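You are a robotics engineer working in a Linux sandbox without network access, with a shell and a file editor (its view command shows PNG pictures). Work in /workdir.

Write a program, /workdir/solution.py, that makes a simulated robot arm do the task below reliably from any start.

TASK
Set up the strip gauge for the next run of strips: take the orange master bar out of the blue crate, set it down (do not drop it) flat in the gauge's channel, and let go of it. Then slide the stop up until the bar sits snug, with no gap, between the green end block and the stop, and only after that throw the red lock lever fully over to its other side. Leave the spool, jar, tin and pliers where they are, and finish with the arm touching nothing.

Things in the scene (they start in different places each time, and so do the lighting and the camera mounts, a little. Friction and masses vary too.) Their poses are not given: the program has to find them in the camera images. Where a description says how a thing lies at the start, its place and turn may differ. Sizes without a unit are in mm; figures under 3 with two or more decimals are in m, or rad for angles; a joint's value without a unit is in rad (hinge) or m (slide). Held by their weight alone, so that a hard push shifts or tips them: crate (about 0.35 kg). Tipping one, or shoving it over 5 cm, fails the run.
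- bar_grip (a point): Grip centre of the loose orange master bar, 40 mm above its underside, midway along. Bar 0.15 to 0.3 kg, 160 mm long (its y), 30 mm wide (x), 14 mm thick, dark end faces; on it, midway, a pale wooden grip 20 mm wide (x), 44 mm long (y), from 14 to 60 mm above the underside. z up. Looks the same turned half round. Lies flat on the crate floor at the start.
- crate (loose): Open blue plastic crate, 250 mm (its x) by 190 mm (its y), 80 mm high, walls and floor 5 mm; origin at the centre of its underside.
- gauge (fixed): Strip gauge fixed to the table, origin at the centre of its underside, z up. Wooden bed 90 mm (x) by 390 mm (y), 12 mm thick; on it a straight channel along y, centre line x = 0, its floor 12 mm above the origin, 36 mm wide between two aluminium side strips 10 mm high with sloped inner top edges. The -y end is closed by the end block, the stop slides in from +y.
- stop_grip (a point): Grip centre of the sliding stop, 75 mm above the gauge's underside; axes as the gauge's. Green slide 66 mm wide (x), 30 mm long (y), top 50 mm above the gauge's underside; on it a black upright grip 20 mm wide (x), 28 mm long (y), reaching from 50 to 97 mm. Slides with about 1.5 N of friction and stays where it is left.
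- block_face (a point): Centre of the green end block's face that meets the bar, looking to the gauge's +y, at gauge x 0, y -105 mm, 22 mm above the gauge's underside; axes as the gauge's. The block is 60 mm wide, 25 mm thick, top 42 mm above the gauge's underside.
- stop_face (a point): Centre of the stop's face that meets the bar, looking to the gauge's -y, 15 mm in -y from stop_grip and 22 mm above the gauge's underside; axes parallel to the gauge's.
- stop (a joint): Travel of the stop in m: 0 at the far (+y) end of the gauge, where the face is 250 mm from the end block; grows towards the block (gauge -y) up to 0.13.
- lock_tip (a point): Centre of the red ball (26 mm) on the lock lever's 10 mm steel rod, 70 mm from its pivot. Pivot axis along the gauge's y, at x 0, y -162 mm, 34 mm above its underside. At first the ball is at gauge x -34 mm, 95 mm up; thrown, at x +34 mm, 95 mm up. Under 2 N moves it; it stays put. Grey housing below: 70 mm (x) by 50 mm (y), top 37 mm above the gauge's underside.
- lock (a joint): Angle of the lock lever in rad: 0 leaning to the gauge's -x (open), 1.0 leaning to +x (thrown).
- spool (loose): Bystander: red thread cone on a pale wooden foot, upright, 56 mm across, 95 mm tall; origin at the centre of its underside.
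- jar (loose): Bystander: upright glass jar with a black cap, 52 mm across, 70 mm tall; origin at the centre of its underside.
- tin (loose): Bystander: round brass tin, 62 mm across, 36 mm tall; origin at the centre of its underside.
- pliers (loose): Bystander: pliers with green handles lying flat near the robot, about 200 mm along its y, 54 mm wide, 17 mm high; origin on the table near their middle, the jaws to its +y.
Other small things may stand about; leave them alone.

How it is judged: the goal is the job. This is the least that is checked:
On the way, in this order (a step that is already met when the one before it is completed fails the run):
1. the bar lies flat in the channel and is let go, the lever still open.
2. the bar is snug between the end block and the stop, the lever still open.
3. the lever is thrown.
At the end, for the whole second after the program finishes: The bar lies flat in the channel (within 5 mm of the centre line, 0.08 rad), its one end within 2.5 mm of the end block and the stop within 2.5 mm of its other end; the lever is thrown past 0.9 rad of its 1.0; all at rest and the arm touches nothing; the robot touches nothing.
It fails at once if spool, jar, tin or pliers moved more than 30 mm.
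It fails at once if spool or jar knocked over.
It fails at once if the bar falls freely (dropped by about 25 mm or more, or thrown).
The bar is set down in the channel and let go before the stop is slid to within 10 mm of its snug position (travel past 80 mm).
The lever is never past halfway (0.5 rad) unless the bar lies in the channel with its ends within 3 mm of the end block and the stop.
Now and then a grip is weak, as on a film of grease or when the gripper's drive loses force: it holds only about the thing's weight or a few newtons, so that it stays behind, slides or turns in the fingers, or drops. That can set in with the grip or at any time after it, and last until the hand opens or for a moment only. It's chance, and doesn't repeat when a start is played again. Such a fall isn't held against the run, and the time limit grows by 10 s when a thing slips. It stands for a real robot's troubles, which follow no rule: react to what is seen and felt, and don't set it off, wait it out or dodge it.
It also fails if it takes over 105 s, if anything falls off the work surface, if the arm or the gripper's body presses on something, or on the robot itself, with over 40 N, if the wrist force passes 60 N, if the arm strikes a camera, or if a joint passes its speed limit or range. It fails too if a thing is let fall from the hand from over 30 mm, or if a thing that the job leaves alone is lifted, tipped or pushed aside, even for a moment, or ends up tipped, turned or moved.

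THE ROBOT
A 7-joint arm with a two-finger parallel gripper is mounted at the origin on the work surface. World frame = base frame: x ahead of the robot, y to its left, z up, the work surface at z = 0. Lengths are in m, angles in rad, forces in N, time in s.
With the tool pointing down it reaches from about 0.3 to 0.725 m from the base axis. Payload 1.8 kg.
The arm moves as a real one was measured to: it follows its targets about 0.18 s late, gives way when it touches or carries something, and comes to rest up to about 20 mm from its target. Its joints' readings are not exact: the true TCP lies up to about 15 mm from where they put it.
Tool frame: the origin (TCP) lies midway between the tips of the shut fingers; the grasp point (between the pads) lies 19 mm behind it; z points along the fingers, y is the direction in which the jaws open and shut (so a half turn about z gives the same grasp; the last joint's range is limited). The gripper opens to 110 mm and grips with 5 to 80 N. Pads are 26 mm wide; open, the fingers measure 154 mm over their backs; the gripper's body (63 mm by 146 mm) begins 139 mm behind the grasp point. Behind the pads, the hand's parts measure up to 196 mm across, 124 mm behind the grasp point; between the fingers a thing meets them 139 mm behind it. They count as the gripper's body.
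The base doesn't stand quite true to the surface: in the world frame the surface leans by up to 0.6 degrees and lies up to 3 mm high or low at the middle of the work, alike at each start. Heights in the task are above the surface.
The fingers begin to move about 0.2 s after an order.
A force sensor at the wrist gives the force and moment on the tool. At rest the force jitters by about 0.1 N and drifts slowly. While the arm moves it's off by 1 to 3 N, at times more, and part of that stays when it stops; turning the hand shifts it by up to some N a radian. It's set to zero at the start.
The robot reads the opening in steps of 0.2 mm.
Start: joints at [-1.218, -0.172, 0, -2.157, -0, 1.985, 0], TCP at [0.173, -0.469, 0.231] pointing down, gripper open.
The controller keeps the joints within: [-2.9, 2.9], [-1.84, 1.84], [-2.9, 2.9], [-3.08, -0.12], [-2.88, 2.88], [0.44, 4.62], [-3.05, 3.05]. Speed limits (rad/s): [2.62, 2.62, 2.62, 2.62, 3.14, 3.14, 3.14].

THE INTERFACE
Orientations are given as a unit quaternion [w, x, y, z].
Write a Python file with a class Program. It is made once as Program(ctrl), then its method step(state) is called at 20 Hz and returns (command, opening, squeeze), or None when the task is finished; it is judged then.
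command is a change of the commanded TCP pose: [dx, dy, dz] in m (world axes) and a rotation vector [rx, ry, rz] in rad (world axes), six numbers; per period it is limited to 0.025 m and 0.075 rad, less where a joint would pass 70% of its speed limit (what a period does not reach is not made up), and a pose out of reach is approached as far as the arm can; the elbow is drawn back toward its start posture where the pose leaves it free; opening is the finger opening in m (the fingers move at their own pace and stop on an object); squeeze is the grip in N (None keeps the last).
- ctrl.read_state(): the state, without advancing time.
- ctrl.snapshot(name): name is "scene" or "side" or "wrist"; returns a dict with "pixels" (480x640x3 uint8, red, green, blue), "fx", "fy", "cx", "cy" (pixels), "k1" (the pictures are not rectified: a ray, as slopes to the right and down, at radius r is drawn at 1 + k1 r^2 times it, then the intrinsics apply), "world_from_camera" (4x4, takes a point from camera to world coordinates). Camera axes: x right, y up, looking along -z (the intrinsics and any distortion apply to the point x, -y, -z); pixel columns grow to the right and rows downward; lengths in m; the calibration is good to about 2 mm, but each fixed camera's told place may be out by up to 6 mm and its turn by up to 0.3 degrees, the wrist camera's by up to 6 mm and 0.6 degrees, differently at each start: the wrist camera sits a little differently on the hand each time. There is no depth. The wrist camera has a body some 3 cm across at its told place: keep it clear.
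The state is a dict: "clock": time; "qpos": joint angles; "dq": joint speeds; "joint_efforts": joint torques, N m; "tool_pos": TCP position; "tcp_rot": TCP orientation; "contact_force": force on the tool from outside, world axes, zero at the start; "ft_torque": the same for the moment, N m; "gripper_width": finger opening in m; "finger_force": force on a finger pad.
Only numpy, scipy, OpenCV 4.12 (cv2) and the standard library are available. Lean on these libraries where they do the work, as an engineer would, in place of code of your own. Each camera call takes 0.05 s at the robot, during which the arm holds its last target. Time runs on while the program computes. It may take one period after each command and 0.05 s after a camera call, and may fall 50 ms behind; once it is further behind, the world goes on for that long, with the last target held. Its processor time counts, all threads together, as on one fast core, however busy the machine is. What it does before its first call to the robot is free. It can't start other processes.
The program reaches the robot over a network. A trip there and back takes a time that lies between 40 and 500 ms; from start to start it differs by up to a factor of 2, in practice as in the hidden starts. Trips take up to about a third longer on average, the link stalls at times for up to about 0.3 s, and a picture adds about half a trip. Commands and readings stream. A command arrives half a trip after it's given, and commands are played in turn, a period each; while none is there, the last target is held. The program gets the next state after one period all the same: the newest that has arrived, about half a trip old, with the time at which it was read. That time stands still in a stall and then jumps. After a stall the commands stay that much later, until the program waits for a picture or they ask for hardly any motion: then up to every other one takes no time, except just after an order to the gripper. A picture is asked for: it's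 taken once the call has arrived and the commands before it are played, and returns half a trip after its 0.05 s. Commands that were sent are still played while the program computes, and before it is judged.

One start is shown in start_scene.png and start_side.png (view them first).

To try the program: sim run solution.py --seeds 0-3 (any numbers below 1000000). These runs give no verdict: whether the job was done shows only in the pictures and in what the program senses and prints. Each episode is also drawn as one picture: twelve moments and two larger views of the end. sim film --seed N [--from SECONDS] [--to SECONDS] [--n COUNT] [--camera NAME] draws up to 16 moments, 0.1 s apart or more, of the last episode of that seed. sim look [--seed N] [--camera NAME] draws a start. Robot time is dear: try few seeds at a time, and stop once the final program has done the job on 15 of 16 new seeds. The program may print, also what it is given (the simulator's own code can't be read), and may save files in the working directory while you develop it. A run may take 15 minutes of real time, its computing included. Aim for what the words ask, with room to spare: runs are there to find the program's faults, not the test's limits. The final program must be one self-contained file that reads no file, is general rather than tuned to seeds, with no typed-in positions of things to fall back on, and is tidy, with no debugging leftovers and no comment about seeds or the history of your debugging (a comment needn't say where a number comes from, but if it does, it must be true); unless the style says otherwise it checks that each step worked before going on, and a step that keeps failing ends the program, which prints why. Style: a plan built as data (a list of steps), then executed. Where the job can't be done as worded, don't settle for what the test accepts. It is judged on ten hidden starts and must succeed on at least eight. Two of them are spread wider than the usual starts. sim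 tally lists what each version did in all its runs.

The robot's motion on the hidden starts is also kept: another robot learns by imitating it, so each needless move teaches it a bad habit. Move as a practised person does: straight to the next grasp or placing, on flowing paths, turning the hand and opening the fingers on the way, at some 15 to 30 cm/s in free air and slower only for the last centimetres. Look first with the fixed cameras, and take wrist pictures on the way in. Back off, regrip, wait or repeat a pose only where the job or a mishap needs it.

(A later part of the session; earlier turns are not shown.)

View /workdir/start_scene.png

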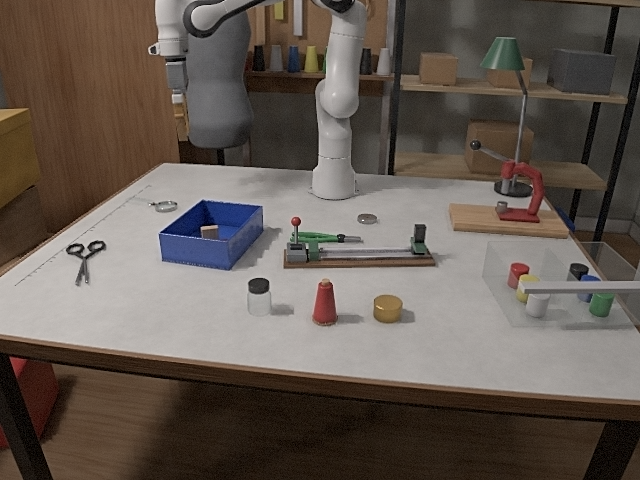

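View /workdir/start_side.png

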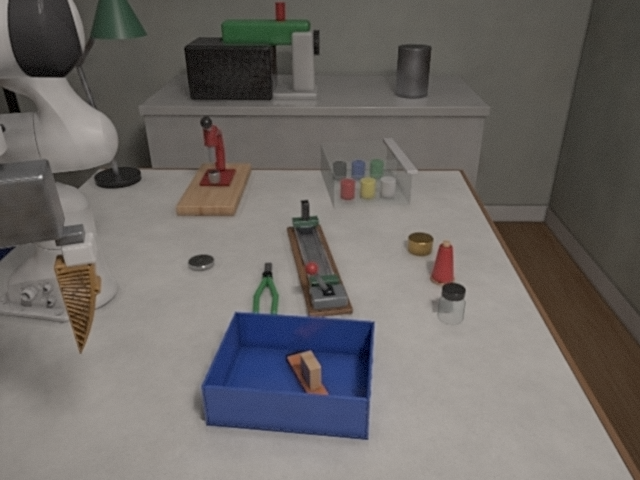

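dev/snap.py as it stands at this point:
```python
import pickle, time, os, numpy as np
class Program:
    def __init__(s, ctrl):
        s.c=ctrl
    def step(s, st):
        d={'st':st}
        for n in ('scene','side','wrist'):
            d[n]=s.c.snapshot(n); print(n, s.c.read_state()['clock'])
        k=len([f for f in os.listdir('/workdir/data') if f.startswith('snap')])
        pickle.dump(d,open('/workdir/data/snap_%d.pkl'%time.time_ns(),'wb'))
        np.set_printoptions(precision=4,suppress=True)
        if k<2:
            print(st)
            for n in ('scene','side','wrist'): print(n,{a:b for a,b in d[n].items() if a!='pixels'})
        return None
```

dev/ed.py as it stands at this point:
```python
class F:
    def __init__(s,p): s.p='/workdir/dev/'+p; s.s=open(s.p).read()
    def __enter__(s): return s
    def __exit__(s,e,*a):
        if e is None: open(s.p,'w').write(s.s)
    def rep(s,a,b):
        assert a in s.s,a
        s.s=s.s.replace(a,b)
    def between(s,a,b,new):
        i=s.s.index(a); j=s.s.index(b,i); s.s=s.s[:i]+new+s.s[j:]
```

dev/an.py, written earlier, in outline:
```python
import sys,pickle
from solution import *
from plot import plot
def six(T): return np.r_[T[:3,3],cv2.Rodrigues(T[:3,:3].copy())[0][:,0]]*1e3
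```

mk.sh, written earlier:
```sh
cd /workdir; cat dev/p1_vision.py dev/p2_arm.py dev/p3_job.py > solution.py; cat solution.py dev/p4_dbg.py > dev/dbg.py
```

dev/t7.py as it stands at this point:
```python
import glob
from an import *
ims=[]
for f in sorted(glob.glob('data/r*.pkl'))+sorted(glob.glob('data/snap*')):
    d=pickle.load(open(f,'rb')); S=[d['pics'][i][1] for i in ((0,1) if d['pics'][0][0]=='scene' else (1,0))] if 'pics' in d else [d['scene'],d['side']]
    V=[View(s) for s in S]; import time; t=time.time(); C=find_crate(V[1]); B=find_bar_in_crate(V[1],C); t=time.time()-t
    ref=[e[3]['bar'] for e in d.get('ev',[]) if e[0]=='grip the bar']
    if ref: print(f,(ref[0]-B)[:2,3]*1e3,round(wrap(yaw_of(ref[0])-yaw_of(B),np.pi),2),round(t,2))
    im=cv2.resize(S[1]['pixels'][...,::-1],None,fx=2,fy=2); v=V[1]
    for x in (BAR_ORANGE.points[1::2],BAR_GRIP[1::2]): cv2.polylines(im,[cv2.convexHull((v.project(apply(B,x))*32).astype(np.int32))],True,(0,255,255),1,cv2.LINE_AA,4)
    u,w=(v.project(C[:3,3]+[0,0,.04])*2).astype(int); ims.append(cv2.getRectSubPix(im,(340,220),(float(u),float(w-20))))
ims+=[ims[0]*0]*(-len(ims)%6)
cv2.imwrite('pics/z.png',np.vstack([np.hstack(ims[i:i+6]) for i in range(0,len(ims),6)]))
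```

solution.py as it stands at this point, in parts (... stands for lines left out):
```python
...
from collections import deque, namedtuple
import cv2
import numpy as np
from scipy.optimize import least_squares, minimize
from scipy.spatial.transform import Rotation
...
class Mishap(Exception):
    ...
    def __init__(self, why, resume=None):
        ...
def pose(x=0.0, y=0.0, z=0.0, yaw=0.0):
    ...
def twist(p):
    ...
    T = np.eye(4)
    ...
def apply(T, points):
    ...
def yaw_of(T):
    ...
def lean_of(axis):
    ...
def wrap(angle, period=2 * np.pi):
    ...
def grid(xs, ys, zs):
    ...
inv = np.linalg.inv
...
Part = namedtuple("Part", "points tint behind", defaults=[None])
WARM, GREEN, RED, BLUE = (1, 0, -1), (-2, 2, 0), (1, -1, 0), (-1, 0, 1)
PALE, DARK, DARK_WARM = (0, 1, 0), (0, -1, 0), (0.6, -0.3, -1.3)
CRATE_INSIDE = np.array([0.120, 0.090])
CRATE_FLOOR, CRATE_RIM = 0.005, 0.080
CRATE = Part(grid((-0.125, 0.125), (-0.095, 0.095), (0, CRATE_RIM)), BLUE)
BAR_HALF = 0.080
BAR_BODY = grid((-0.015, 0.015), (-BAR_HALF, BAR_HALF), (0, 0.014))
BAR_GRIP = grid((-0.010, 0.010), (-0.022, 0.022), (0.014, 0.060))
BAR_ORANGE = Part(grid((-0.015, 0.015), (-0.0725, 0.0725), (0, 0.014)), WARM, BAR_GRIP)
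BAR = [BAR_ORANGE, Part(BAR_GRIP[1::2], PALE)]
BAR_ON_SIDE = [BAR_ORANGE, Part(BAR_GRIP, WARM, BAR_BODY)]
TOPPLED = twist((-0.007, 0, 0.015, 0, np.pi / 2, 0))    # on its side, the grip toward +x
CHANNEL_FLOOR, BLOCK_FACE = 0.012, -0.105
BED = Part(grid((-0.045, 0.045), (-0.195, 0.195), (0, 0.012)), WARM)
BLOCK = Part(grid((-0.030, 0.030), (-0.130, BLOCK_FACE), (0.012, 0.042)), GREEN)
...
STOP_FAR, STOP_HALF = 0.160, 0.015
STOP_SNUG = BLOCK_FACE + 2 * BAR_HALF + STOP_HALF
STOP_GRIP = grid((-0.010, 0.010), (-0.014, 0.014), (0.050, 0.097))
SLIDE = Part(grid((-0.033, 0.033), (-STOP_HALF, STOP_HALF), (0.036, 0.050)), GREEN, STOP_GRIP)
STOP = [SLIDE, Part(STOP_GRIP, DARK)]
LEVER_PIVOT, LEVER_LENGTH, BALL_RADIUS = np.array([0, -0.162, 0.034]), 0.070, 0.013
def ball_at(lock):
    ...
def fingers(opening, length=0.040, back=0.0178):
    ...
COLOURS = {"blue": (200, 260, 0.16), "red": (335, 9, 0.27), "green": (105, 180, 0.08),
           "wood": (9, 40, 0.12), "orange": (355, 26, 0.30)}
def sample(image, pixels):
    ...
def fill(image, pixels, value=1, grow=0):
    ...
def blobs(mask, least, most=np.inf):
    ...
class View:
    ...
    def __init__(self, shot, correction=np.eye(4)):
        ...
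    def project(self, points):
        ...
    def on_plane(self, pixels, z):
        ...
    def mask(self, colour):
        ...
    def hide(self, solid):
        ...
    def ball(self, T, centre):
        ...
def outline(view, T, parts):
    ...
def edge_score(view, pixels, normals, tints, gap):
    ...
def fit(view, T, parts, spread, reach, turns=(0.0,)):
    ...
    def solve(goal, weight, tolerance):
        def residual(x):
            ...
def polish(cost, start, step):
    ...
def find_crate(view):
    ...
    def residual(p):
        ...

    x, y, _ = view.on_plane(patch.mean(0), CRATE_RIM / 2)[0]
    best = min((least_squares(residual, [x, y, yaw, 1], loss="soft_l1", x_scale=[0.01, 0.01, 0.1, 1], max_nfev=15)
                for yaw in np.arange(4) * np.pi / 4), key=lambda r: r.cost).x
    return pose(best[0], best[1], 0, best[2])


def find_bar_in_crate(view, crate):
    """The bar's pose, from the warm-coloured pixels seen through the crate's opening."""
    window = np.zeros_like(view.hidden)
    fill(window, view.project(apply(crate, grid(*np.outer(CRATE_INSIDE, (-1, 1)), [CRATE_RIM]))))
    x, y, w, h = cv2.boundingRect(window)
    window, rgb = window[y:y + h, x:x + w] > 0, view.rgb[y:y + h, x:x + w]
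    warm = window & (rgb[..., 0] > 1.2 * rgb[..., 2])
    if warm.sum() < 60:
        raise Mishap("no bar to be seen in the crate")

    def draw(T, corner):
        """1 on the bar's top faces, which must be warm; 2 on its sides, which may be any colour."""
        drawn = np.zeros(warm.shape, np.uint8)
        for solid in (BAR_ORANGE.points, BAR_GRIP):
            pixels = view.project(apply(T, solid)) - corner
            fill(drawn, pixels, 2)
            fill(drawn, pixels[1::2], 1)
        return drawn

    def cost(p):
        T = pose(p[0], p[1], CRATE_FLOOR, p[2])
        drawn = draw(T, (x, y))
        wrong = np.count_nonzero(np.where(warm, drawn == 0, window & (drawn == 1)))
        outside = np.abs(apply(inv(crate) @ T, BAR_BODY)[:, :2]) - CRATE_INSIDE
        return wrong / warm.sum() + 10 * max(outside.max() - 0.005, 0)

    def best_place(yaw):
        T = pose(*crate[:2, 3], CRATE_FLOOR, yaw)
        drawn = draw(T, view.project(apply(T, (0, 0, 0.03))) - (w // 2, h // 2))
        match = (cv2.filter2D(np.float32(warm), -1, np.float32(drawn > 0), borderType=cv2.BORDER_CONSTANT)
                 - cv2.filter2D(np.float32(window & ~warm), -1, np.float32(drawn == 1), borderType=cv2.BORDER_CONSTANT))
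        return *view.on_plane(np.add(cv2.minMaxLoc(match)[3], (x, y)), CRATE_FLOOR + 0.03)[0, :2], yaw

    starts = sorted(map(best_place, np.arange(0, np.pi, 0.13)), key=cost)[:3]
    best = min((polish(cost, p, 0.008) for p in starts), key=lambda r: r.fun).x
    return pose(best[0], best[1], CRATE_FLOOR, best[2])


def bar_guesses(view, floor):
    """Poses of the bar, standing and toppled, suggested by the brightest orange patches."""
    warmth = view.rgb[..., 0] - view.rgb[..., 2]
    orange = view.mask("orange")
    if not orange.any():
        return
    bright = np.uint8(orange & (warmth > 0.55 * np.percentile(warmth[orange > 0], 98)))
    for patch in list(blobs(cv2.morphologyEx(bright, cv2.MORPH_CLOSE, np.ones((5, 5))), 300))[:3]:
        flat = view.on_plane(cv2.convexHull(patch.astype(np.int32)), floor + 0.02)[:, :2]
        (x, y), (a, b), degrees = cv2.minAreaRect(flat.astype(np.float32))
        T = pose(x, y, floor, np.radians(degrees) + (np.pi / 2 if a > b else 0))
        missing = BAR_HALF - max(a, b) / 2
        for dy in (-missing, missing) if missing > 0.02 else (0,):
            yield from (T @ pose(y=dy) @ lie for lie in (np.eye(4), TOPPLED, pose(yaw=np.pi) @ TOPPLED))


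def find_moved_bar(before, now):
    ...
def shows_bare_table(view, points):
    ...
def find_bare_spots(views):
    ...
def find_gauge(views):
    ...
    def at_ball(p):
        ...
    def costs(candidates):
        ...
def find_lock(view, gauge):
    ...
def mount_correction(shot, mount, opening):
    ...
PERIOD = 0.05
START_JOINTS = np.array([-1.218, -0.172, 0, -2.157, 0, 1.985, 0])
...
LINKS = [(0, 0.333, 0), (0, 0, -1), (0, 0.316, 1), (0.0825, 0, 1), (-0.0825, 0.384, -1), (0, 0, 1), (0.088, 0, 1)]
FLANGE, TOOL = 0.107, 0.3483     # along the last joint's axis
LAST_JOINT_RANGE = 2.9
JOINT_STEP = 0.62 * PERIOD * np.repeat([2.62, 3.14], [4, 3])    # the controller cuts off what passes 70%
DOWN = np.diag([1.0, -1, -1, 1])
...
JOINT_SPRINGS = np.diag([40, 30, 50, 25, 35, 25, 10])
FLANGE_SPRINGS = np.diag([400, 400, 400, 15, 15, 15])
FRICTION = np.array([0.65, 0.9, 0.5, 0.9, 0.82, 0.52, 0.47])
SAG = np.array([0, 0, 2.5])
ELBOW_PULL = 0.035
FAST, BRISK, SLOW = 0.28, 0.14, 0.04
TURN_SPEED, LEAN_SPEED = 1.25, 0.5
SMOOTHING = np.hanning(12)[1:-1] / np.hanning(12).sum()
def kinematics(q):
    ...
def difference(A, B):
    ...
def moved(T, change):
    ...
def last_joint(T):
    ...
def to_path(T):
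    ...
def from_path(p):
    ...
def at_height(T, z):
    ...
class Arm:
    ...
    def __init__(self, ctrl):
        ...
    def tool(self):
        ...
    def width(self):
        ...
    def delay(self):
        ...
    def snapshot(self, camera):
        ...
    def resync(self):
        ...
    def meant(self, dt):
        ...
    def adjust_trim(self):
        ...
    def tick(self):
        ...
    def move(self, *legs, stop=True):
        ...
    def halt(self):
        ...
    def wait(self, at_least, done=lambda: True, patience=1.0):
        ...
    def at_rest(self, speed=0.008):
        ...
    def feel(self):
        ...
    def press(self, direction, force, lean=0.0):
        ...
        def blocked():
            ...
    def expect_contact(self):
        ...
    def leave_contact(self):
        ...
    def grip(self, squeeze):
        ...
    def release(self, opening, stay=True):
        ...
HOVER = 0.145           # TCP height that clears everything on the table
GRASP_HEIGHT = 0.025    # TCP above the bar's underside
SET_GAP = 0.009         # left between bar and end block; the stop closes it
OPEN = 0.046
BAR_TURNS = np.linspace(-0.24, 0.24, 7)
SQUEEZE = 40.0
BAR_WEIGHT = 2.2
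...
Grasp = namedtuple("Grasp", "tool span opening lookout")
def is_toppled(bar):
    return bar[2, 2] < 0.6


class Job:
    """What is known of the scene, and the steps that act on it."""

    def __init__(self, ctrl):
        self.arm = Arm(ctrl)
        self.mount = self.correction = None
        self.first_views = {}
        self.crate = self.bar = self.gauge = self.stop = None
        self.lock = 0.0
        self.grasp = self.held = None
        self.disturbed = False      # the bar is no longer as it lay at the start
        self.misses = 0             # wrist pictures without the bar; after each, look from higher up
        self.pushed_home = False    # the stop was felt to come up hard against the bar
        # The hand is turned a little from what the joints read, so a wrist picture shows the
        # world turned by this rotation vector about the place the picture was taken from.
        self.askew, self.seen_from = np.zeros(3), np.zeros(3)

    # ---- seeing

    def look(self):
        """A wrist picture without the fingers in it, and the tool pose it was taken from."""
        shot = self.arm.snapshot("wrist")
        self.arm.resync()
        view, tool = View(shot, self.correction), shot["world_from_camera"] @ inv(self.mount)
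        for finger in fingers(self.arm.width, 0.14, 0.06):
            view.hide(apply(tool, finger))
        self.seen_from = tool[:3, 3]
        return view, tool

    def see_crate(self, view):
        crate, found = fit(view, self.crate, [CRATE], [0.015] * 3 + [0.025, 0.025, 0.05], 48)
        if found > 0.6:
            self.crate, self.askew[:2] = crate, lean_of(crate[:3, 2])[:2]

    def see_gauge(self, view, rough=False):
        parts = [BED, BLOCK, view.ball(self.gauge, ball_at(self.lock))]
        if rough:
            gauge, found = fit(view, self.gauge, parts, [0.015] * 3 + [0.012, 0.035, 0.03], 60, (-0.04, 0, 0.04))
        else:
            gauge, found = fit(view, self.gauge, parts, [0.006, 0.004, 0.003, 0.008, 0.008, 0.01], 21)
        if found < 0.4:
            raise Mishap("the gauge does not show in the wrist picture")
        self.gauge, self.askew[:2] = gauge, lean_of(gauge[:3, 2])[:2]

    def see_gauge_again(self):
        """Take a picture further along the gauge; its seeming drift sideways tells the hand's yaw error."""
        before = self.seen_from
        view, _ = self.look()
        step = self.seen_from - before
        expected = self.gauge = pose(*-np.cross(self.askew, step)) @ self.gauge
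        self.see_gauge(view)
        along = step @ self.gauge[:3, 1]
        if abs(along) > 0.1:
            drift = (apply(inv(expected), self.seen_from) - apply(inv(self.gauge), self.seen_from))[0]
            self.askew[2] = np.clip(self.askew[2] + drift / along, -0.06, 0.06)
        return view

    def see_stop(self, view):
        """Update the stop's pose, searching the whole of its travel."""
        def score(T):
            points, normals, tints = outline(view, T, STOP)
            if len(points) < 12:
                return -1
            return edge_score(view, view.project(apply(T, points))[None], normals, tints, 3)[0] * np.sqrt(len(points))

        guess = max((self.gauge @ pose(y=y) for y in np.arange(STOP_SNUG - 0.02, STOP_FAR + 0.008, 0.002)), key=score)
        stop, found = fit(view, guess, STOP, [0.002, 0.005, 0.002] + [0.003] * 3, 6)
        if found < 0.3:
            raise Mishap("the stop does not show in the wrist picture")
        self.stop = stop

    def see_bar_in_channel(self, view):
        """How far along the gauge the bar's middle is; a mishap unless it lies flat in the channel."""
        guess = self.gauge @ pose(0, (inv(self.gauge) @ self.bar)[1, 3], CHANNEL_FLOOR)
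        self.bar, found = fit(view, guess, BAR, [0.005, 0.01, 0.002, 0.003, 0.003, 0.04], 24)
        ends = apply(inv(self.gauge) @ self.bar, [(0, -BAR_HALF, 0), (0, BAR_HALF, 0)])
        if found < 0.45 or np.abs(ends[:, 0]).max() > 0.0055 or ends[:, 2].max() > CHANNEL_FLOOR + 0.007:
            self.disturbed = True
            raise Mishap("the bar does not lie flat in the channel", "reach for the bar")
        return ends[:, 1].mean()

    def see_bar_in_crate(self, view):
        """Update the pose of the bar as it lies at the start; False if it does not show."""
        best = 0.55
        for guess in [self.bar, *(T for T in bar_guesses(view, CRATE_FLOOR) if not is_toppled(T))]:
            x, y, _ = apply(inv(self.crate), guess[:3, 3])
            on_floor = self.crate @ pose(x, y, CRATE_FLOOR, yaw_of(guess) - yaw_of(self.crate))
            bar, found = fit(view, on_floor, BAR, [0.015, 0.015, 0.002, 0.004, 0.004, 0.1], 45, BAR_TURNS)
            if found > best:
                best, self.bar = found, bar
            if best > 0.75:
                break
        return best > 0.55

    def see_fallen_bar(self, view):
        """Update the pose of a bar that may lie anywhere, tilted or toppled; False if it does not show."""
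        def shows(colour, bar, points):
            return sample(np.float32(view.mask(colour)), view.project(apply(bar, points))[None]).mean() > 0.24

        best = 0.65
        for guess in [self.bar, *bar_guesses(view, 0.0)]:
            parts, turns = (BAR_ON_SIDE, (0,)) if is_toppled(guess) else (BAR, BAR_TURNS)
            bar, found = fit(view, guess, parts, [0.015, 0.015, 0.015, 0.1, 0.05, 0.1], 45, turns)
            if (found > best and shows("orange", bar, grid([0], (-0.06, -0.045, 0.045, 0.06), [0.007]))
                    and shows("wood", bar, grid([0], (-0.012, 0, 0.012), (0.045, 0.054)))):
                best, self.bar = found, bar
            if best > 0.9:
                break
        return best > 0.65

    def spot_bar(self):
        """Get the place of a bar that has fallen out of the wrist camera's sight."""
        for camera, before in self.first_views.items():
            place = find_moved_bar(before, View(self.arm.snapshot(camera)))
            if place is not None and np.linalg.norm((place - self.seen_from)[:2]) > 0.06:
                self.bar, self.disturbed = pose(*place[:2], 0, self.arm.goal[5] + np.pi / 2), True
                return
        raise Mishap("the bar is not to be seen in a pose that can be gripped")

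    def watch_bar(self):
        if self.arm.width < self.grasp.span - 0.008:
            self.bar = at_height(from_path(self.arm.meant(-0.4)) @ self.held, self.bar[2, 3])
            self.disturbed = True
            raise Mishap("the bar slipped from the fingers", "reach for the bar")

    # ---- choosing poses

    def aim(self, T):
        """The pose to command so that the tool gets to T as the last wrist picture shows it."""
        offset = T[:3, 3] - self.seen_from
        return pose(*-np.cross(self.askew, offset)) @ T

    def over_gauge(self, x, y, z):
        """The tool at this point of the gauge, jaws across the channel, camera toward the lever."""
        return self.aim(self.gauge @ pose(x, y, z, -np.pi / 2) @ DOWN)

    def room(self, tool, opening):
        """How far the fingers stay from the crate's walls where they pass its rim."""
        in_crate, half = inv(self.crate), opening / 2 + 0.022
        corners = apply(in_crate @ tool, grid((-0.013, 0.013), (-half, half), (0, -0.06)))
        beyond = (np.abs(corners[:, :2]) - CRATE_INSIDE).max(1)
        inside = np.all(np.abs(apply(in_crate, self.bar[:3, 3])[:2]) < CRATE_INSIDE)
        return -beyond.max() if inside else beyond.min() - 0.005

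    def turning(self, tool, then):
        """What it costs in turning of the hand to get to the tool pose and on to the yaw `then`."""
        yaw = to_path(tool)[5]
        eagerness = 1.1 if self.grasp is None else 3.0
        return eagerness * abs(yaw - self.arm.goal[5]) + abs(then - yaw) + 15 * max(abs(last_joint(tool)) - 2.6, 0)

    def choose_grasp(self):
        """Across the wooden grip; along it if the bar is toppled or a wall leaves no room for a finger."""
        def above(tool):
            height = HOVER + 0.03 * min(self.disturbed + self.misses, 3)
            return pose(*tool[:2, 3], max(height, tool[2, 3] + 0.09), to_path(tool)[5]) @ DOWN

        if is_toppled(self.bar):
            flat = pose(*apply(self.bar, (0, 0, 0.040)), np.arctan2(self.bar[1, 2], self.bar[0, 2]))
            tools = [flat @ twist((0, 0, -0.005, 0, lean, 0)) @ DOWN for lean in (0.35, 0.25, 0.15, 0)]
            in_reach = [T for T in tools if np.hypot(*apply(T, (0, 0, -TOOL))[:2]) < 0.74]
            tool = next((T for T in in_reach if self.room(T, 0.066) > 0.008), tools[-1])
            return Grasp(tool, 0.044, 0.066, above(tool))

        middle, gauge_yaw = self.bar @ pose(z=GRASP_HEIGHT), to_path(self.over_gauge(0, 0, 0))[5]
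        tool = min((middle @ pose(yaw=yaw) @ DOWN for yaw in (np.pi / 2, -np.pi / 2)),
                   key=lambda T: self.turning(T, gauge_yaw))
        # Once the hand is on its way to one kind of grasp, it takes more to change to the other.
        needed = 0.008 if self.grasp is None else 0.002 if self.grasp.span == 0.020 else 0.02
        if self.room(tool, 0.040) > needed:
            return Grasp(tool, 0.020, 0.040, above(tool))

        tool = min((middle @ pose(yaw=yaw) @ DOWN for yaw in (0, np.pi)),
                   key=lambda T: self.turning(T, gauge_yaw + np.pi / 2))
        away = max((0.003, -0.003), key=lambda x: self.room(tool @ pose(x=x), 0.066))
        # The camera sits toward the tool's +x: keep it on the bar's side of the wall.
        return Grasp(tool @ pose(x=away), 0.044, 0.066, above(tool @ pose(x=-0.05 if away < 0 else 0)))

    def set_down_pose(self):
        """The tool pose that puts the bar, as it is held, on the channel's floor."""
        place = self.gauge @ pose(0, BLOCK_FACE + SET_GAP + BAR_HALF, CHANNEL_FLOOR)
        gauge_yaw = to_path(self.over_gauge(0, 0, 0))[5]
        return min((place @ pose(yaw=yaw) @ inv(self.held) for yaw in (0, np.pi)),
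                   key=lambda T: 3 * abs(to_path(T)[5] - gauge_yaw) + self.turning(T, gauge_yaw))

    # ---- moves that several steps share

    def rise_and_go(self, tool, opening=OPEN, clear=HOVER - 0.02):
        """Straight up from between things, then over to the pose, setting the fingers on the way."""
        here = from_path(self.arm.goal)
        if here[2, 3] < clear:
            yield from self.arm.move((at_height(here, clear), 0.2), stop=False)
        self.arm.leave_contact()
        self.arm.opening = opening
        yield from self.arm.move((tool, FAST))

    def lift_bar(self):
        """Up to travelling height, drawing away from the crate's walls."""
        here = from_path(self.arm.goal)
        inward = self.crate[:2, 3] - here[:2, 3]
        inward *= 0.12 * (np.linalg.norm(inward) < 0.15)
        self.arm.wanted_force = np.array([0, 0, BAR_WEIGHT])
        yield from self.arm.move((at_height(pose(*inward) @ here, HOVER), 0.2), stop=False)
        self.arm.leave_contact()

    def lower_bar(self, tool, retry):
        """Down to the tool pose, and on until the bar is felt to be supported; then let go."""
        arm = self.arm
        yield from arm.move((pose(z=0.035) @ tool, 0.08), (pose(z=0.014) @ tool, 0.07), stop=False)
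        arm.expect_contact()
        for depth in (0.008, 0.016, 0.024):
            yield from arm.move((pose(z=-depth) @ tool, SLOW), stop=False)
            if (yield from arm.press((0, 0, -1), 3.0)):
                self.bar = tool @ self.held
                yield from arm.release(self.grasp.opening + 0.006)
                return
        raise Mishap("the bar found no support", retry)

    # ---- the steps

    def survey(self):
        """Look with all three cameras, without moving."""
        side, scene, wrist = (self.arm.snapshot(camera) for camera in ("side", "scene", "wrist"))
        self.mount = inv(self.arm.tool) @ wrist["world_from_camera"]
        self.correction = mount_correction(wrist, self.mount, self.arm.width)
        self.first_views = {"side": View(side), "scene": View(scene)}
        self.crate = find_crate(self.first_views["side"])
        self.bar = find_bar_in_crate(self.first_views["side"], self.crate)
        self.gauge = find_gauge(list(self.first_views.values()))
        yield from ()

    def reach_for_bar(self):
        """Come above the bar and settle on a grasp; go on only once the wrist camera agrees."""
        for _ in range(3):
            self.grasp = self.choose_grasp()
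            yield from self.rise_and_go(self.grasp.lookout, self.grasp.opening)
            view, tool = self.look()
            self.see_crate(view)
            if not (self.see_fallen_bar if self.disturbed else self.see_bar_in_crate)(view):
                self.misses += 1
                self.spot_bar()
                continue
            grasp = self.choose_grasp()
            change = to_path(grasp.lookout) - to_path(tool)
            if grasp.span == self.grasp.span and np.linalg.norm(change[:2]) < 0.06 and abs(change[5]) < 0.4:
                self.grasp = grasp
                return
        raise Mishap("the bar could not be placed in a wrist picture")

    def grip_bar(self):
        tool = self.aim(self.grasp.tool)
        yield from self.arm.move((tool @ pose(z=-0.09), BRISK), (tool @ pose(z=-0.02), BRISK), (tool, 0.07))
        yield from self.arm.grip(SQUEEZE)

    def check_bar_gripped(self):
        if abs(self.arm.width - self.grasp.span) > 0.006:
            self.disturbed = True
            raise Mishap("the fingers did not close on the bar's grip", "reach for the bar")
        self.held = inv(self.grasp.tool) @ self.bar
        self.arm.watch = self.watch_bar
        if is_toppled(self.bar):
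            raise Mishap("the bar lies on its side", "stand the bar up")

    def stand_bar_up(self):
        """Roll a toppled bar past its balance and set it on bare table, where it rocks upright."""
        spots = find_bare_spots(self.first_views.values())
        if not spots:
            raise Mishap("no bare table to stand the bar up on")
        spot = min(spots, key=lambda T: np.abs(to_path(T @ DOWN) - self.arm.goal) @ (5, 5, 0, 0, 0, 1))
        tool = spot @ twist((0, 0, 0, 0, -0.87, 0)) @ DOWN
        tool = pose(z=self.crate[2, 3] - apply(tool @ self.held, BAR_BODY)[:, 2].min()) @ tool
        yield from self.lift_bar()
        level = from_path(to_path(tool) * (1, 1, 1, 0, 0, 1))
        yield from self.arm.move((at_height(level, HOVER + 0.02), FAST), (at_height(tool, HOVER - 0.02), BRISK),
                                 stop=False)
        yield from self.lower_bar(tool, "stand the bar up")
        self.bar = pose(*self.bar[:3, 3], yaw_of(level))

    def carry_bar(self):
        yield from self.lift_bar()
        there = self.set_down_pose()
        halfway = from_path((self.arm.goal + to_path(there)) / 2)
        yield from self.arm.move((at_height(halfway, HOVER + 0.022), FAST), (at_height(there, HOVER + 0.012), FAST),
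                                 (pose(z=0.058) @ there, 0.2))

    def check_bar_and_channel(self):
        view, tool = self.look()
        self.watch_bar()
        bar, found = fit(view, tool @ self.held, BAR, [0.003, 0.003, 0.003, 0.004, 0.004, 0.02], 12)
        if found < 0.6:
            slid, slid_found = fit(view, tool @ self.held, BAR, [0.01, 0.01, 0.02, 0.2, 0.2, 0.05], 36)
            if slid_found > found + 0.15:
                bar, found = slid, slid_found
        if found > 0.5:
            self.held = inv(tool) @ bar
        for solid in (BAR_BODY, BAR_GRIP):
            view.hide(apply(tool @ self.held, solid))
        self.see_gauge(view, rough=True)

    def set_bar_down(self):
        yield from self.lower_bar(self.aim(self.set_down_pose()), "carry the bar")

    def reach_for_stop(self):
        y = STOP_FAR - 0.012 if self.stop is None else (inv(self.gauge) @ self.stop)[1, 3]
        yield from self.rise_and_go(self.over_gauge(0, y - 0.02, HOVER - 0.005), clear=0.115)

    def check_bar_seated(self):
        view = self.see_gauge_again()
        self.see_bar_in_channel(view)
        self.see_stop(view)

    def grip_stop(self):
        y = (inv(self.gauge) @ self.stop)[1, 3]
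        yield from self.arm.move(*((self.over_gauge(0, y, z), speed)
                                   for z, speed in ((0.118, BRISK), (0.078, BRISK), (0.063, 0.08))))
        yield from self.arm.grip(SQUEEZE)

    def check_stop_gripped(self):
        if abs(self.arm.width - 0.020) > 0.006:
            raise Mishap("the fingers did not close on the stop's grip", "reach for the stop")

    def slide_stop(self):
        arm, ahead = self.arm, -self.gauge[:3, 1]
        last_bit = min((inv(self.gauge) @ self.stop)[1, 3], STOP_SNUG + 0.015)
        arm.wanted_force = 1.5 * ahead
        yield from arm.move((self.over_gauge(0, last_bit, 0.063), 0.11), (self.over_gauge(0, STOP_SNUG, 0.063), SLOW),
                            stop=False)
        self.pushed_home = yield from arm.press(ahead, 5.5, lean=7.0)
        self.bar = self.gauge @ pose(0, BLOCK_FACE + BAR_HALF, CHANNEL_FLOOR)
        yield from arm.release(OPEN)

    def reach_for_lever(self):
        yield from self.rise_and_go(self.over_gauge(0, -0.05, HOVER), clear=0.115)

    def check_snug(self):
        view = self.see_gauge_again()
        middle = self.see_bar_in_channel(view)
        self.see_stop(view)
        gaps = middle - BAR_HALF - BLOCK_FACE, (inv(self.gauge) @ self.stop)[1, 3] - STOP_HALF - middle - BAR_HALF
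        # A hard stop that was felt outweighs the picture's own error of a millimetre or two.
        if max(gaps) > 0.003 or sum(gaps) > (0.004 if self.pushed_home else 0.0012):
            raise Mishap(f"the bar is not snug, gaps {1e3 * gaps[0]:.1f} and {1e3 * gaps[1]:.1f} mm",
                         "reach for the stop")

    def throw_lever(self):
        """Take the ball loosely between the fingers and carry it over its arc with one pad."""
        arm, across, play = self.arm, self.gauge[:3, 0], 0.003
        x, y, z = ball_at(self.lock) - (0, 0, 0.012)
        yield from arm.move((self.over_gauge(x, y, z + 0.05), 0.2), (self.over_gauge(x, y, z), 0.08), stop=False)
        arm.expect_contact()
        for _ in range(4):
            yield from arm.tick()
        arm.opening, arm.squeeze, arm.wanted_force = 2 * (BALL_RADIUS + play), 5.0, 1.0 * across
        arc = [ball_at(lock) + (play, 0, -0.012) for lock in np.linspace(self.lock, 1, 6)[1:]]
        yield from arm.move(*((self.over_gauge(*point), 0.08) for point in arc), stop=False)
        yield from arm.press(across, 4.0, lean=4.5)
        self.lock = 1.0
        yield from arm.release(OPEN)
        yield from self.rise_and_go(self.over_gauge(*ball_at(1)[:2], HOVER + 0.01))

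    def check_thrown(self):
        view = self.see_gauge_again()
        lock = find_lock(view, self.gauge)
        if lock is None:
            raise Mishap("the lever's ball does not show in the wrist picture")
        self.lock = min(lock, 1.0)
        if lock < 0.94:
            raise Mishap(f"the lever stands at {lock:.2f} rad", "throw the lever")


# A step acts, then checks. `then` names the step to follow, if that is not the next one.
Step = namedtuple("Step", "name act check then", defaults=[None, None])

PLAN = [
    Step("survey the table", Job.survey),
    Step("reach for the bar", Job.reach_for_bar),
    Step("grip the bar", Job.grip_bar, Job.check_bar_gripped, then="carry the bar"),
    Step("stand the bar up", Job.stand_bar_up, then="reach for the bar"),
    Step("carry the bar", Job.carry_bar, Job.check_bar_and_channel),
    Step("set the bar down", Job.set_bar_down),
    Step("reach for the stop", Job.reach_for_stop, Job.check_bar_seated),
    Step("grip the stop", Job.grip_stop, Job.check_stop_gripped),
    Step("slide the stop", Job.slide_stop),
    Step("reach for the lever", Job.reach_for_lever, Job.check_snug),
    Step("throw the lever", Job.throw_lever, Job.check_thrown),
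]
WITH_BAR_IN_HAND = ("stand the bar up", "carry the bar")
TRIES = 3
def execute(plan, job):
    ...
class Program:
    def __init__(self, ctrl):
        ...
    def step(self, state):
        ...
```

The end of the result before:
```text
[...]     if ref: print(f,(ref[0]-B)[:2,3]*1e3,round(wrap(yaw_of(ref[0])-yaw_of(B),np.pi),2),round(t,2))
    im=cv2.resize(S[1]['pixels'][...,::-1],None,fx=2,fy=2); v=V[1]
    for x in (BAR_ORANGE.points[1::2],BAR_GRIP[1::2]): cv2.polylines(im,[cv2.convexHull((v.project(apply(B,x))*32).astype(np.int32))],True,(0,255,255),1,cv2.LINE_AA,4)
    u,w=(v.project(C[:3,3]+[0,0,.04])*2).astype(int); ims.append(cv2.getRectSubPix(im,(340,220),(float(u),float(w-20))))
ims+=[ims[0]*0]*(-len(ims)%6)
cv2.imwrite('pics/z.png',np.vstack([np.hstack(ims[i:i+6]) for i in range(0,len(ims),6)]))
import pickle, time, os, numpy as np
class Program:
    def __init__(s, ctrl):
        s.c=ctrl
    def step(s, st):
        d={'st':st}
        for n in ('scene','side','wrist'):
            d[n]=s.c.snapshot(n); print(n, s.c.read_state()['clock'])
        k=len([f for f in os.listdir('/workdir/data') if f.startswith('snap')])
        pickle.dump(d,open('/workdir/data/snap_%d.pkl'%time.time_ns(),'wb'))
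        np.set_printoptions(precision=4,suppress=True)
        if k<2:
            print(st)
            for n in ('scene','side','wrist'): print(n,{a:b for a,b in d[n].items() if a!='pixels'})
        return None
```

```bash
cd /workdir; sim run dev/snap.py --seeds 216 | tail -5; python3 dev/t7.py; ls data/snap* | wc -l
```

```text
  printed:
    scene 0.25
    side 0.5917
    wrist 0.9333
1 run
data/r101579.pkl [  5.7 -15.4] 0.02 0.25
data/r167755.pkl [ 14.2 -10.7] 0.04 0.31
data/r171168.pkl [12.2  0.6] 0.12 0.23
data/r228147.pkl [ 12.4 -22.8] 0.03 0.27
data/r258789.pkl [ 9.4 -2.3] 0.07 0.25
data/r289711.pkl [ 3.5 -6.4] -0.01 0.23
data/r324033.pkl [ 14.1 -10.4] 0.05 0.3
data/r326746.pkl [-5.9  7.7] -0.23 0.21
data/r371035.pkl [13.   5.9] 0.11 0.2
data/r420261.pkl [ 5.2 -8.9] 0.01 0.25
data/r421169.pkl [11.4  3.4] -0.01 0.25
data/r431790.pkl [  6.  -12.7] 0.06 0.22
data/r447166.pkl [ 5.7 -0.7] 0.02 0.24
data/r456525.pkl [ 2.  -5.2] 0.0 0.28
data/r506776.pkl [  6.2 -12.4] 0.02 0.29
data/r528784.pkl [ 6.2 -5. ] -0.02 0.2
data/r605536.pkl [  6.2 -12.4] 0.02 0.32
data/r612896.pkl [ 12.5 -23.4] 0.03 0.28
data/r627742.pkl [8.9 0.5] 0.07 0.21
data/r651497.pkl [  7.1 -10.9] 0.02 0.25
data/r657164.pkl [3.9 4.2] 0.11 0.2
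data/r6787.pkl [11.2  3.7] -0.02 0.27
data/r788708.pkl [ 6.3 -5. ] -0.02 0.21
data/r828521.pkl [14.5 -1. ] 0.13 0.26
data/r919399.pkl [ 6.3 -5. ] -0.02 0.21
data/r933564.pkl [ 7.8 -5.7] 0.07 0.27
data/r951316.pkl [ 5.7 -4.5] -0.02 0.23
data/r971424.pkl [ 10.8 -12.5] 0.0 0.32
9
Traceback (most recent call last):
  File "/workdir/dev/t7.py", line 6, in <module>
    V=[View(s) for s in S]; import time; t=time.time(); C=find_crate(V[1]); B=find_bar_in_crate(V[1],C); t=time.time()-t
                                                                              ~~~~~~~~~~~~~~~~~^^^^^^^^
  File "/workdir/solution.py", line 294, in find_bar_in_crate
    raise Mishap("no bar to be seen in the crate")
solution.Mishap: no bar to be seen in the crate
```

```bash
cd /workdir; cp solution.py dev/v19.py; cd dev; python3 - <<'E'
from ed import F
with F('p1_vision.py') as f:
    f.between('def find_bar_in_crate(view, crate):','def bar_guesses(','''class Opening:
    """What a fixed camera sees through the crate's opening: warm colours there are the bar's."""

    def __init__(self, view, crate):
        self.view, self.crate = view, crate
        window = np.zeros_like(view.hidden)
        fill(window, view.project(apply(crate, grid(*np.outer(CRATE_INSIDE, (-1, 1)), [CRATE_RIM]))))
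        x, y, w, h = cv2.boundingRect(window)
        window, rgb = window[y:y + h, x:x + w] > 0, view.rgb[y:y + h, x:x + w]
        self.corner, self.middle = np.array([x, y]), np.array([w // 2, h // 2])
        self.warm = window & (rgb[..., 0] > 1.2 * rgb[..., 2])
        self.cold = window & ~self.warm

    def draw(self, T, corner):
        """1 on the bar's top faces, which must be warm; 2 on its sides, which may be any colour."""
        drawn = np.zeros(self.warm.shape, np.uint8)
        for solid in (BAR_ORANGE.points, BAR_GRIP):
            pixels = self.view.project(apply(T, solid)) - corner
            fill(drawn, pixels, 2)
            fill(drawn, pixels[1::2], 1)
        return drawn

    def mismatch(self, T):
        """The number of pixels that speak against the bar lying at T."""
        drawn = self.draw(T, self.corner)
        return np.count_nonzero(self.warm & (drawn == 0) | self.cold & (drawn == 1))

    def best_place(self, yaw):
        """The x, y and yaw at which a bar turned by `yaw` matches best."""
        T = pose(*self.crate[:2, 3], CRATE_FLOOR, yaw)
        drawn = self.draw(T, self.view.project(apply(T, (0, 0, 0.03))) - self.middle)
        hits, misses = (cv2.filter2D(np.float32(seen), -1, np.float32(part), borderType=cv2.BORDER_CONSTANT)
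                        for seen, part in ((self.warm, drawn > 0), (self.cold, drawn == 1)))
        return *self.view.on_plane(cv2.minMaxLoc(hits - misses)[3] + self.corner, CRATE_FLOOR + 0.03)[0, :2], yaw


def find_bar_in_crate(views, crate):
    """The bar's pose; the crate's middle, for the wrist camera to look at, if the walls hide it."""
    openings = [Opening(view, crate) for view in views]
    clearest = max(openings, key=lambda opening: opening.warm.sum())
    shown = sum(opening.warm.sum() for opening in openings)
    if shown < 20:
        return crate @ pose(z=CRATE_FLOOR, yaw=np.pi / 2)

    def cost(p):
        T = pose(p[0], p[1], CRATE_FLOOR, p[2])
        outside = np.abs(apply(inv(crate) @ T, BAR_BODY)[:, :2]) - CRATE_INSIDE
        return sum(opening.mismatch(T) for opening in openings) / shown + 10 * max(outside.max() - 0.005, 0)

    starts = sorted(map(clearest.best_place, np.arange(0, np.pi, 0.13)), key=cost)[:3]
    best = min((polish(cost, p, 0.008) for p in starts), key=lambda r: r.fun).x
    return pose(best[0], best[1], CRATE_FLOOR, best[2])


''')
with F('p3_job.py') as f:
    f.rep('find_bar_in_crate(self.first_views["side"], self.crate)','find_bar_in_crate(self.first_views.values(), self.crate)')
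E
cd ..; sh dev/mk.sh; grep -n "def bar_guesses" -B4 solution.py
cat > dev/t7.py <<'E'
import glob,time
from an import *
ims=[];seen=set()
for f in sorted(glob.glob('data/r*.pkl'))+sorted(glob.glob('data/snap*')):
    d=pickle.load(open(f,'rb')); S=[d['pics'][i][1] for i in ((0,1) if d['pics'][0][0]=='scene' else (1,0))] if 'pics' in d else [d['scene'],d['side']]
    key=round(float(np.array(S[0]['world_from_camera'])[0,3]),5)
    if key in seen: continue
    seen.add(key)
    V=[View(s) for s in S]; t=time.time(); C=find_crate(V[1]); B=find_bar_in_crate(V[::-1],C); t=time.time()-t
    ref=[e[3]['bar'] for e in d.get('ev',[]) if e[0]=='grip the bar']
    print(f[5:14],[int(Opening(v,C).warm.sum()) for v in V],*(((ref[0]-B)[:2,3]*1e3,round(wrap(yaw_of(ref[0])-yaw_of(B),np.pi),2)) if ref else ()),round(t,2))
    for k in (1,0):
        im=cv2.resize(S[k]['pixels'][...,::-1],None,fx=2,fy=2); v=V[k]
        for x in (BAR_ORANGE.points[1::2],BAR_GRIP[1::2],CRATE.points[1::2]): cv2.polylines(im,[cv2.convexHull((v.project(apply(B if len(x) and x is not None and np.abs(x).max()<.1 else C,x))*32).astype(np.int32))],True,(0,255,255),1,cv2.LINE_AA,4)
        u,w=(v.project(C[:3,3]+[0,0,.04])*2).astype(int); ims.append(cv2.getRectSubPix(im,(340 if k else 240,190),(float(u),float(w-20))))
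ims=[np.hstack(ims[i:i+2]) for i in range(0,len(ims),2)]
ims+=[ims[0]*0]*(-len(ims)%3)
cv2.imwrite('pics/z.png',np.vstack([np.hstack(ims[i:i+3]) for i in range(0,len(ims),3)]))
E
python3 dev/t7.py
```

View /workdir/pics/z.png

```text
336-    best = min((polish(cost, p, 0.008) for p in starts), key=lambda r: r.fun).x
337-    return pose(best[0], best[1], CRATE_FLOOR, best[2])
338-
339-
340:def bar_guesses(view, floor):
r101579.p [23, 857] [  5.9 -15.6] 0.01 0.3
r167755.p [68, 1117] [ 13.6 -13.1] 0.01 0.3
r171168.p [0, 554] [12.9  1.4] 0.14 0.29
r228147.p [81, 1717] [ 11.  -21.7] 0.02 0.29
r258789.p [60, 1194] [ 8.7 -3.5] 0.05 0.27
r289711.p [165, 450] [ 2.8 -6.5] -0.01 0.26
r326746.p [249, 462] [-5.   2.4] -0.21 0.27
r371035.p [414, 405] [ 6.2 -0.2] 0.04 0.2
r420261.p [158, 978] [ 4.9 -8.9] 0.0 0.31
r421169.p [39, 846] [10.3 -0.5] -0.02 0.29
r431790.p [482, 724] [  5.5 -14.4] 0.01 0.23
r447166.p [68, 1140] [ 5.8 -0.4] 0.02 0.27
r456525.p [94, 989] [ 2.2 -5.4] 0.01 0.32
r506776.p [67, 1052] [  5.8 -12.5] 0.02 0.32
r528784.p [92, 731] [3.6 0.7] -0.1 0.25
r627742.p [132, 451] [9.7 0.8] 0.1 0.26
r651497.p [169, 864] [  6.7 -11.5] -0.0 0.27
r657164.p [555, 610] [3.  0.3] 0.1 0.23
r933564.p [262, 830] [ 7.6 -9.7] 0.01 0.28
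r971424.p [141, 981] [ 10.4 -12.6] 0.02 0.33
snap_1799 [186, 1111] 0.27
snap_1799 [139, 494] 0.23
snap_1799 [316, 766] 0.26
snap_1799 [238, 585] 0.29
snap_1799 [551, 345] 0.21
snap_1799 [31, 1624] 0.3
snap_1799 [120, 1313] 0.31
snap_1799 [227, 879] 0.3
snap_1799 [82, 0] 0.21
```

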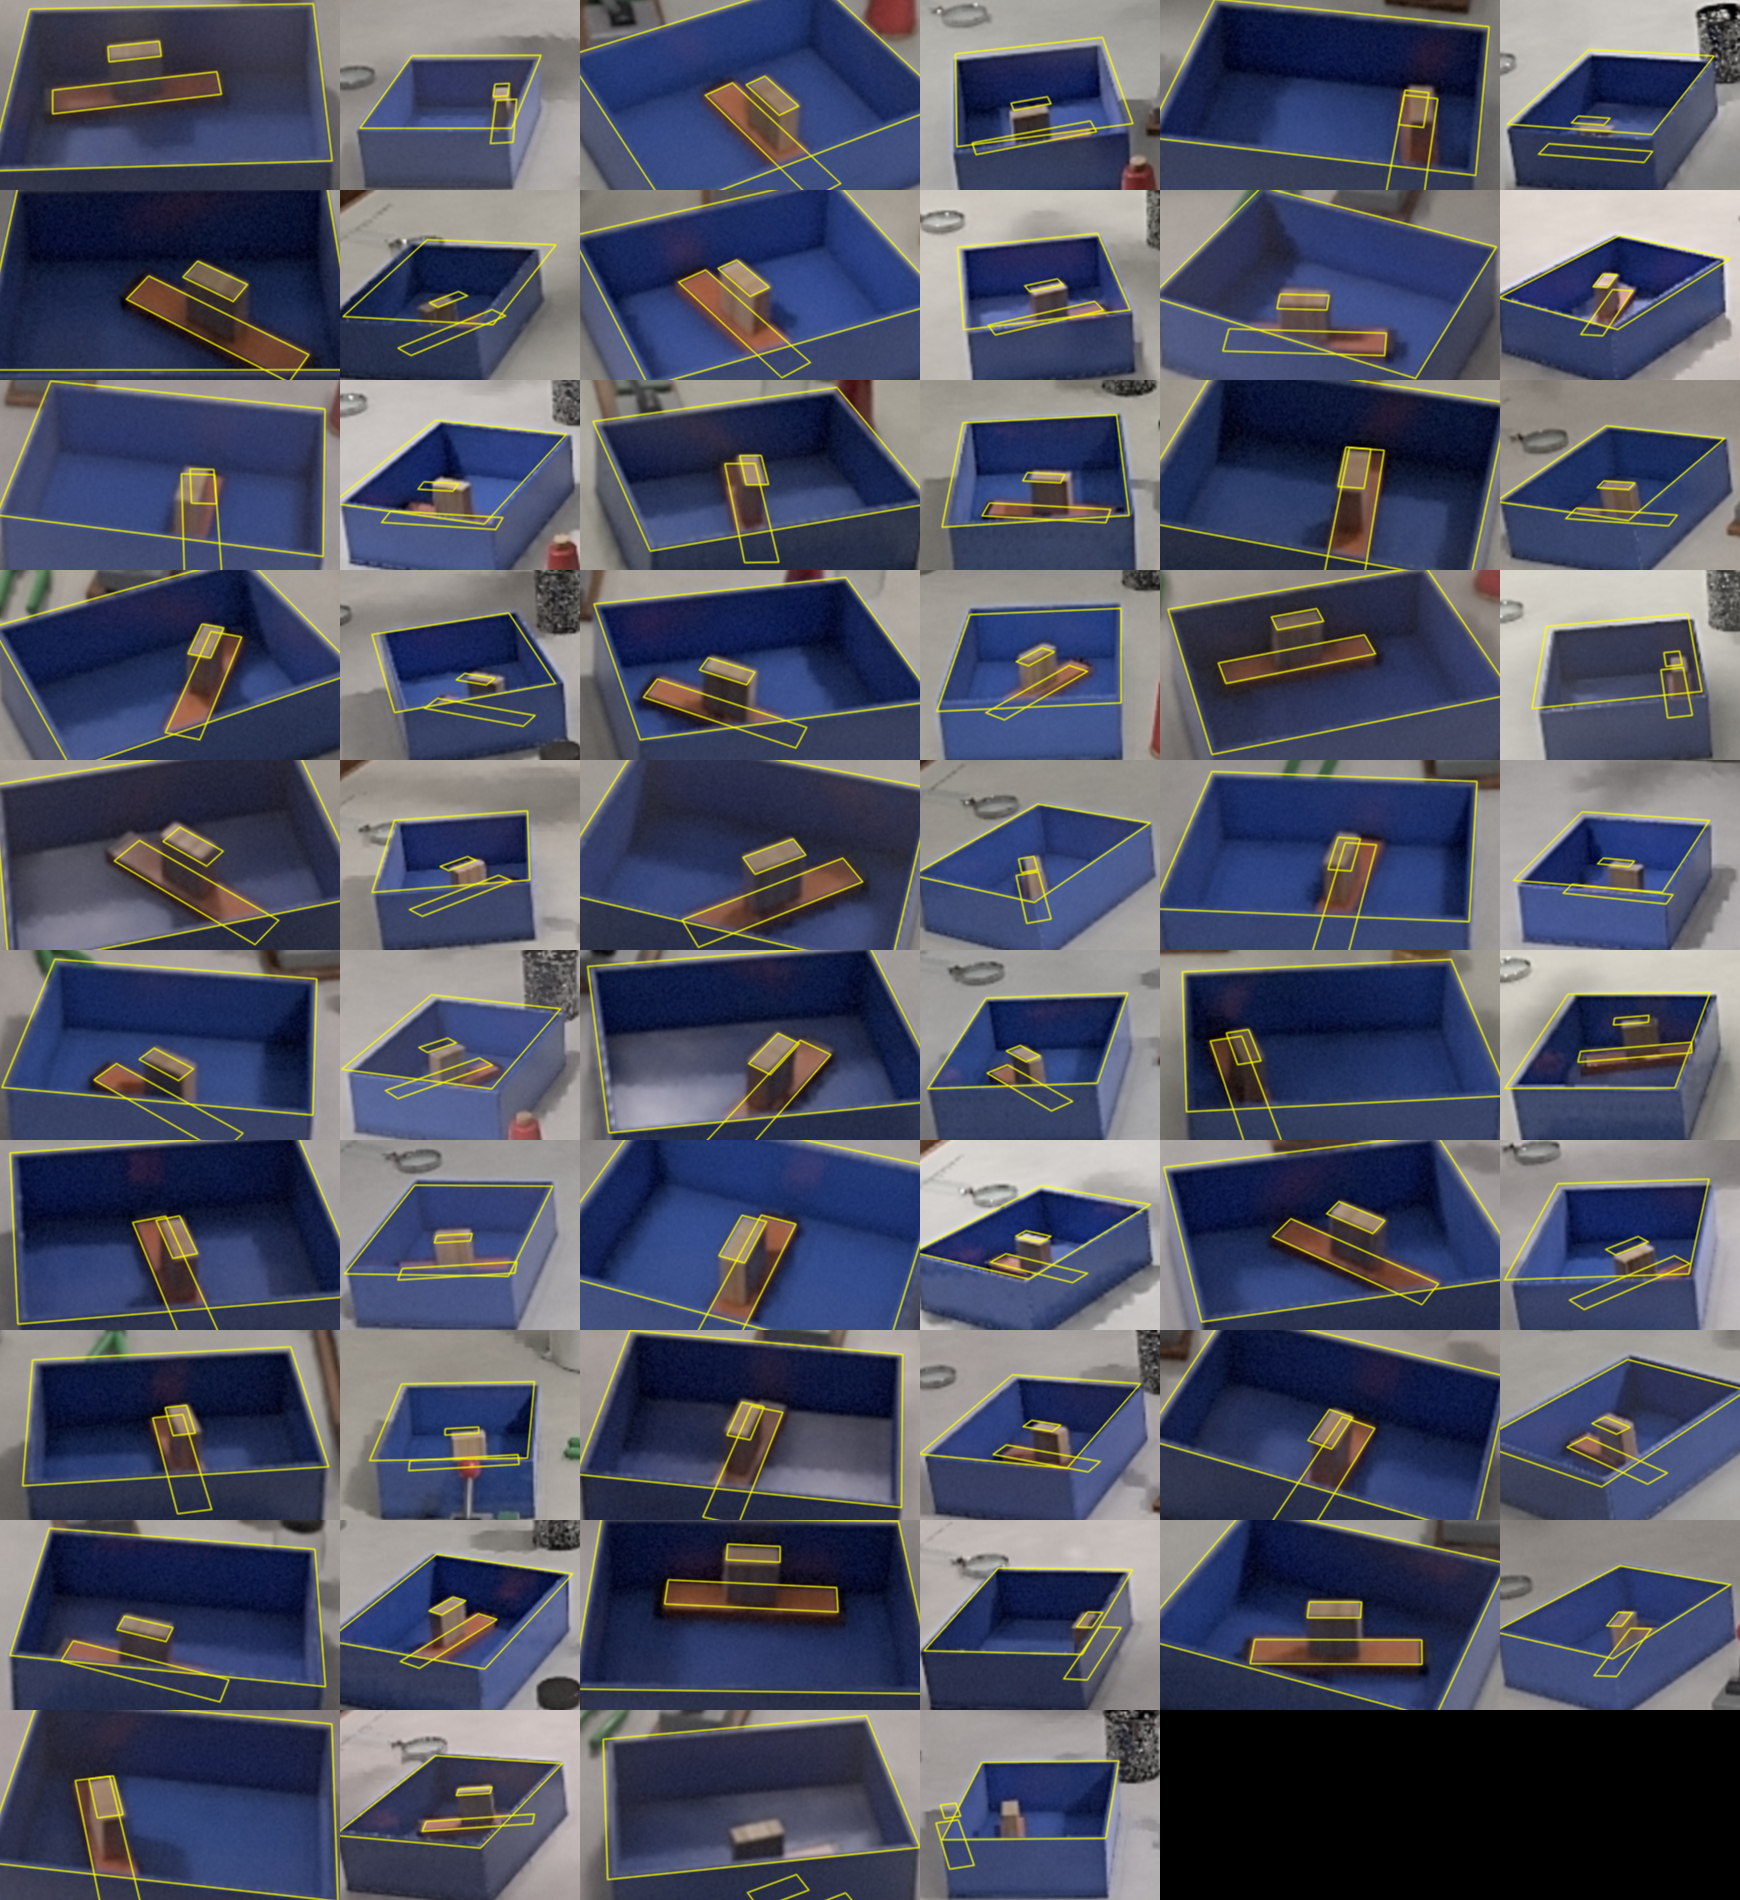

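```bash
cd /workdir; cat > dev/t12.py <<'E'
import glob
from an import *
f=sorted(glob.glob('data/snap*'))[-1]; d=pickle.load(open(f,'rb')); v=View(d['side'])
r=v.rgb[...,0]/v.rgb[...,2]
print(np.round(r[322:350:2,318:378:3],2))
E
python3 dev/t12.py
cd dev; python3 - <<'E'
from ed import F
with F('p1_vision.py') as f:
    f.between('    def best_place(self, yaw):','def find_bar_in_crate','''    def best_place(self, yaw):
        """The x, y and yaw at which a bar turned by `yaw` in the crate matches best."""
        T = self.crate @ pose(z=CRATE_FLOOR, yaw=yaw)
        drawn = self.draw(T, self.view.project(apply(T, (0, 0, 0.03))) - self.middle)
        hits, misses = (cv2.filter2D(np.float32(seen), -1, np.float32(part), borderType=cv2.BORDER_CONSTANT)
                        for seen, part in ((self.warm, drawn > 0), (self.cold, drawn == 1)))
        play = CRATE_INSIDE + 0.005 - apply(pose(yaw=yaw), BAR_BODY)[:, :2].max(0)
        places = apply(self.crate, grid(*np.linspace(-play, play, 20).T, [CRATE_FLOOR + 0.03]))
        match = sample(hits - misses, self.view.project(places)[None] - self.corner + self.margin)
        return *places[match.argmax(), :2], yaw_of(T)


''')
E
```

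```text
[[0.6 0.6 0.7 0.7 0.7 0.7 0.8 0.8 0.8 0.8 0.7 0.7 0.7 0.7 0.7 0.8 0.8 0.7 0.7 0.7]
 [0.6 0.6 0.7 0.7 0.7 0.8 0.8 0.8 0.9 0.8 0.8 0.7 0.7 0.7 0.7 0.7 0.7 0.7 0.7 0.7]
 [0.6 0.7 0.7 0.8 0.8 0.9 1.  1.  1.  0.9 0.8 0.7 0.7 0.7 0.7 0.7 0.7 0.7 0.7 0.7]
 [0.6 0.8 0.9 1.  1.  1.  1.1 1.1 1.1 1.  0.8 0.7 0.7 0.7 0.7 0.7 0.7 0.7 0.7 0.7]
 [0.7 0.9 1.  1.1 1.1 1.1 1.1 1.1 1.1 1.1 0.9 0.8 0.7 0.8 0.7 0.8 0.7 0.7 0.7 0.7]
 [0.7 1.  1.1 1.2 1.1 1.1 1.1 1.1 1.1 1.1 0.9 0.8 0.8 0.8 0.8 0.8 0.8 0.8 0.8 0.8]
 [0.7 0.9 1.1 1.2 1.1 1.1 1.1 1.1 1.2 1.  0.8 0.8 0.8 0.8 0.8 0.8 0.8 0.8 0.8 0.8]
 [0.7 0.9 1.1 1.1 1.1 1.1 1.1 1.1 1.  0.9 0.8 0.8 0.8 0.8 0.8 0.8 0.9 0.9 0.9 0.8]
 [0.7 0.8 1.  1.1 1.  0.9 0.9 0.9 0.9 0.8 0.8 0.8 0.8 0.9 0.9 0.9 1.  1.  0.9 0.9]
 [0.7 0.8 0.8 0.9 0.9 0.9 0.9 0.9 0.8 0.8 0.9 0.9 0.9 1.  1.  1.  1.  1.  1.  0.9]
 [0.7 0.8 0.8 0.8 0.8 0.8 0.8 0.8 0.8 0.8 0.9 1.  1.  1.  1.  1.  1.  1.  0.9 0.8]
 [0.7 0.7 0.7 0.7 0.7 0.7 0.8 0.8 0.8 0.8 0.9 0.9 0.9 0.9 0.9 0.9 0.9 0.8 0.7 0.7]
 [0.7 0.7 0.7 0.8 0.8 0.8 0.7 0.7 0.7 0.7 0.7 0.8 0.7 0.7 0.7 0.6 0.6 0.6 0.6 0.6]
 [0.7 0.7 0.7 0.7 0.6 0.6 0.6 0.6 0.6 0.6 0.6 0.6 0.6 0.6 0.6 0.6 0.6 0.6 0.6 0.6]]
```

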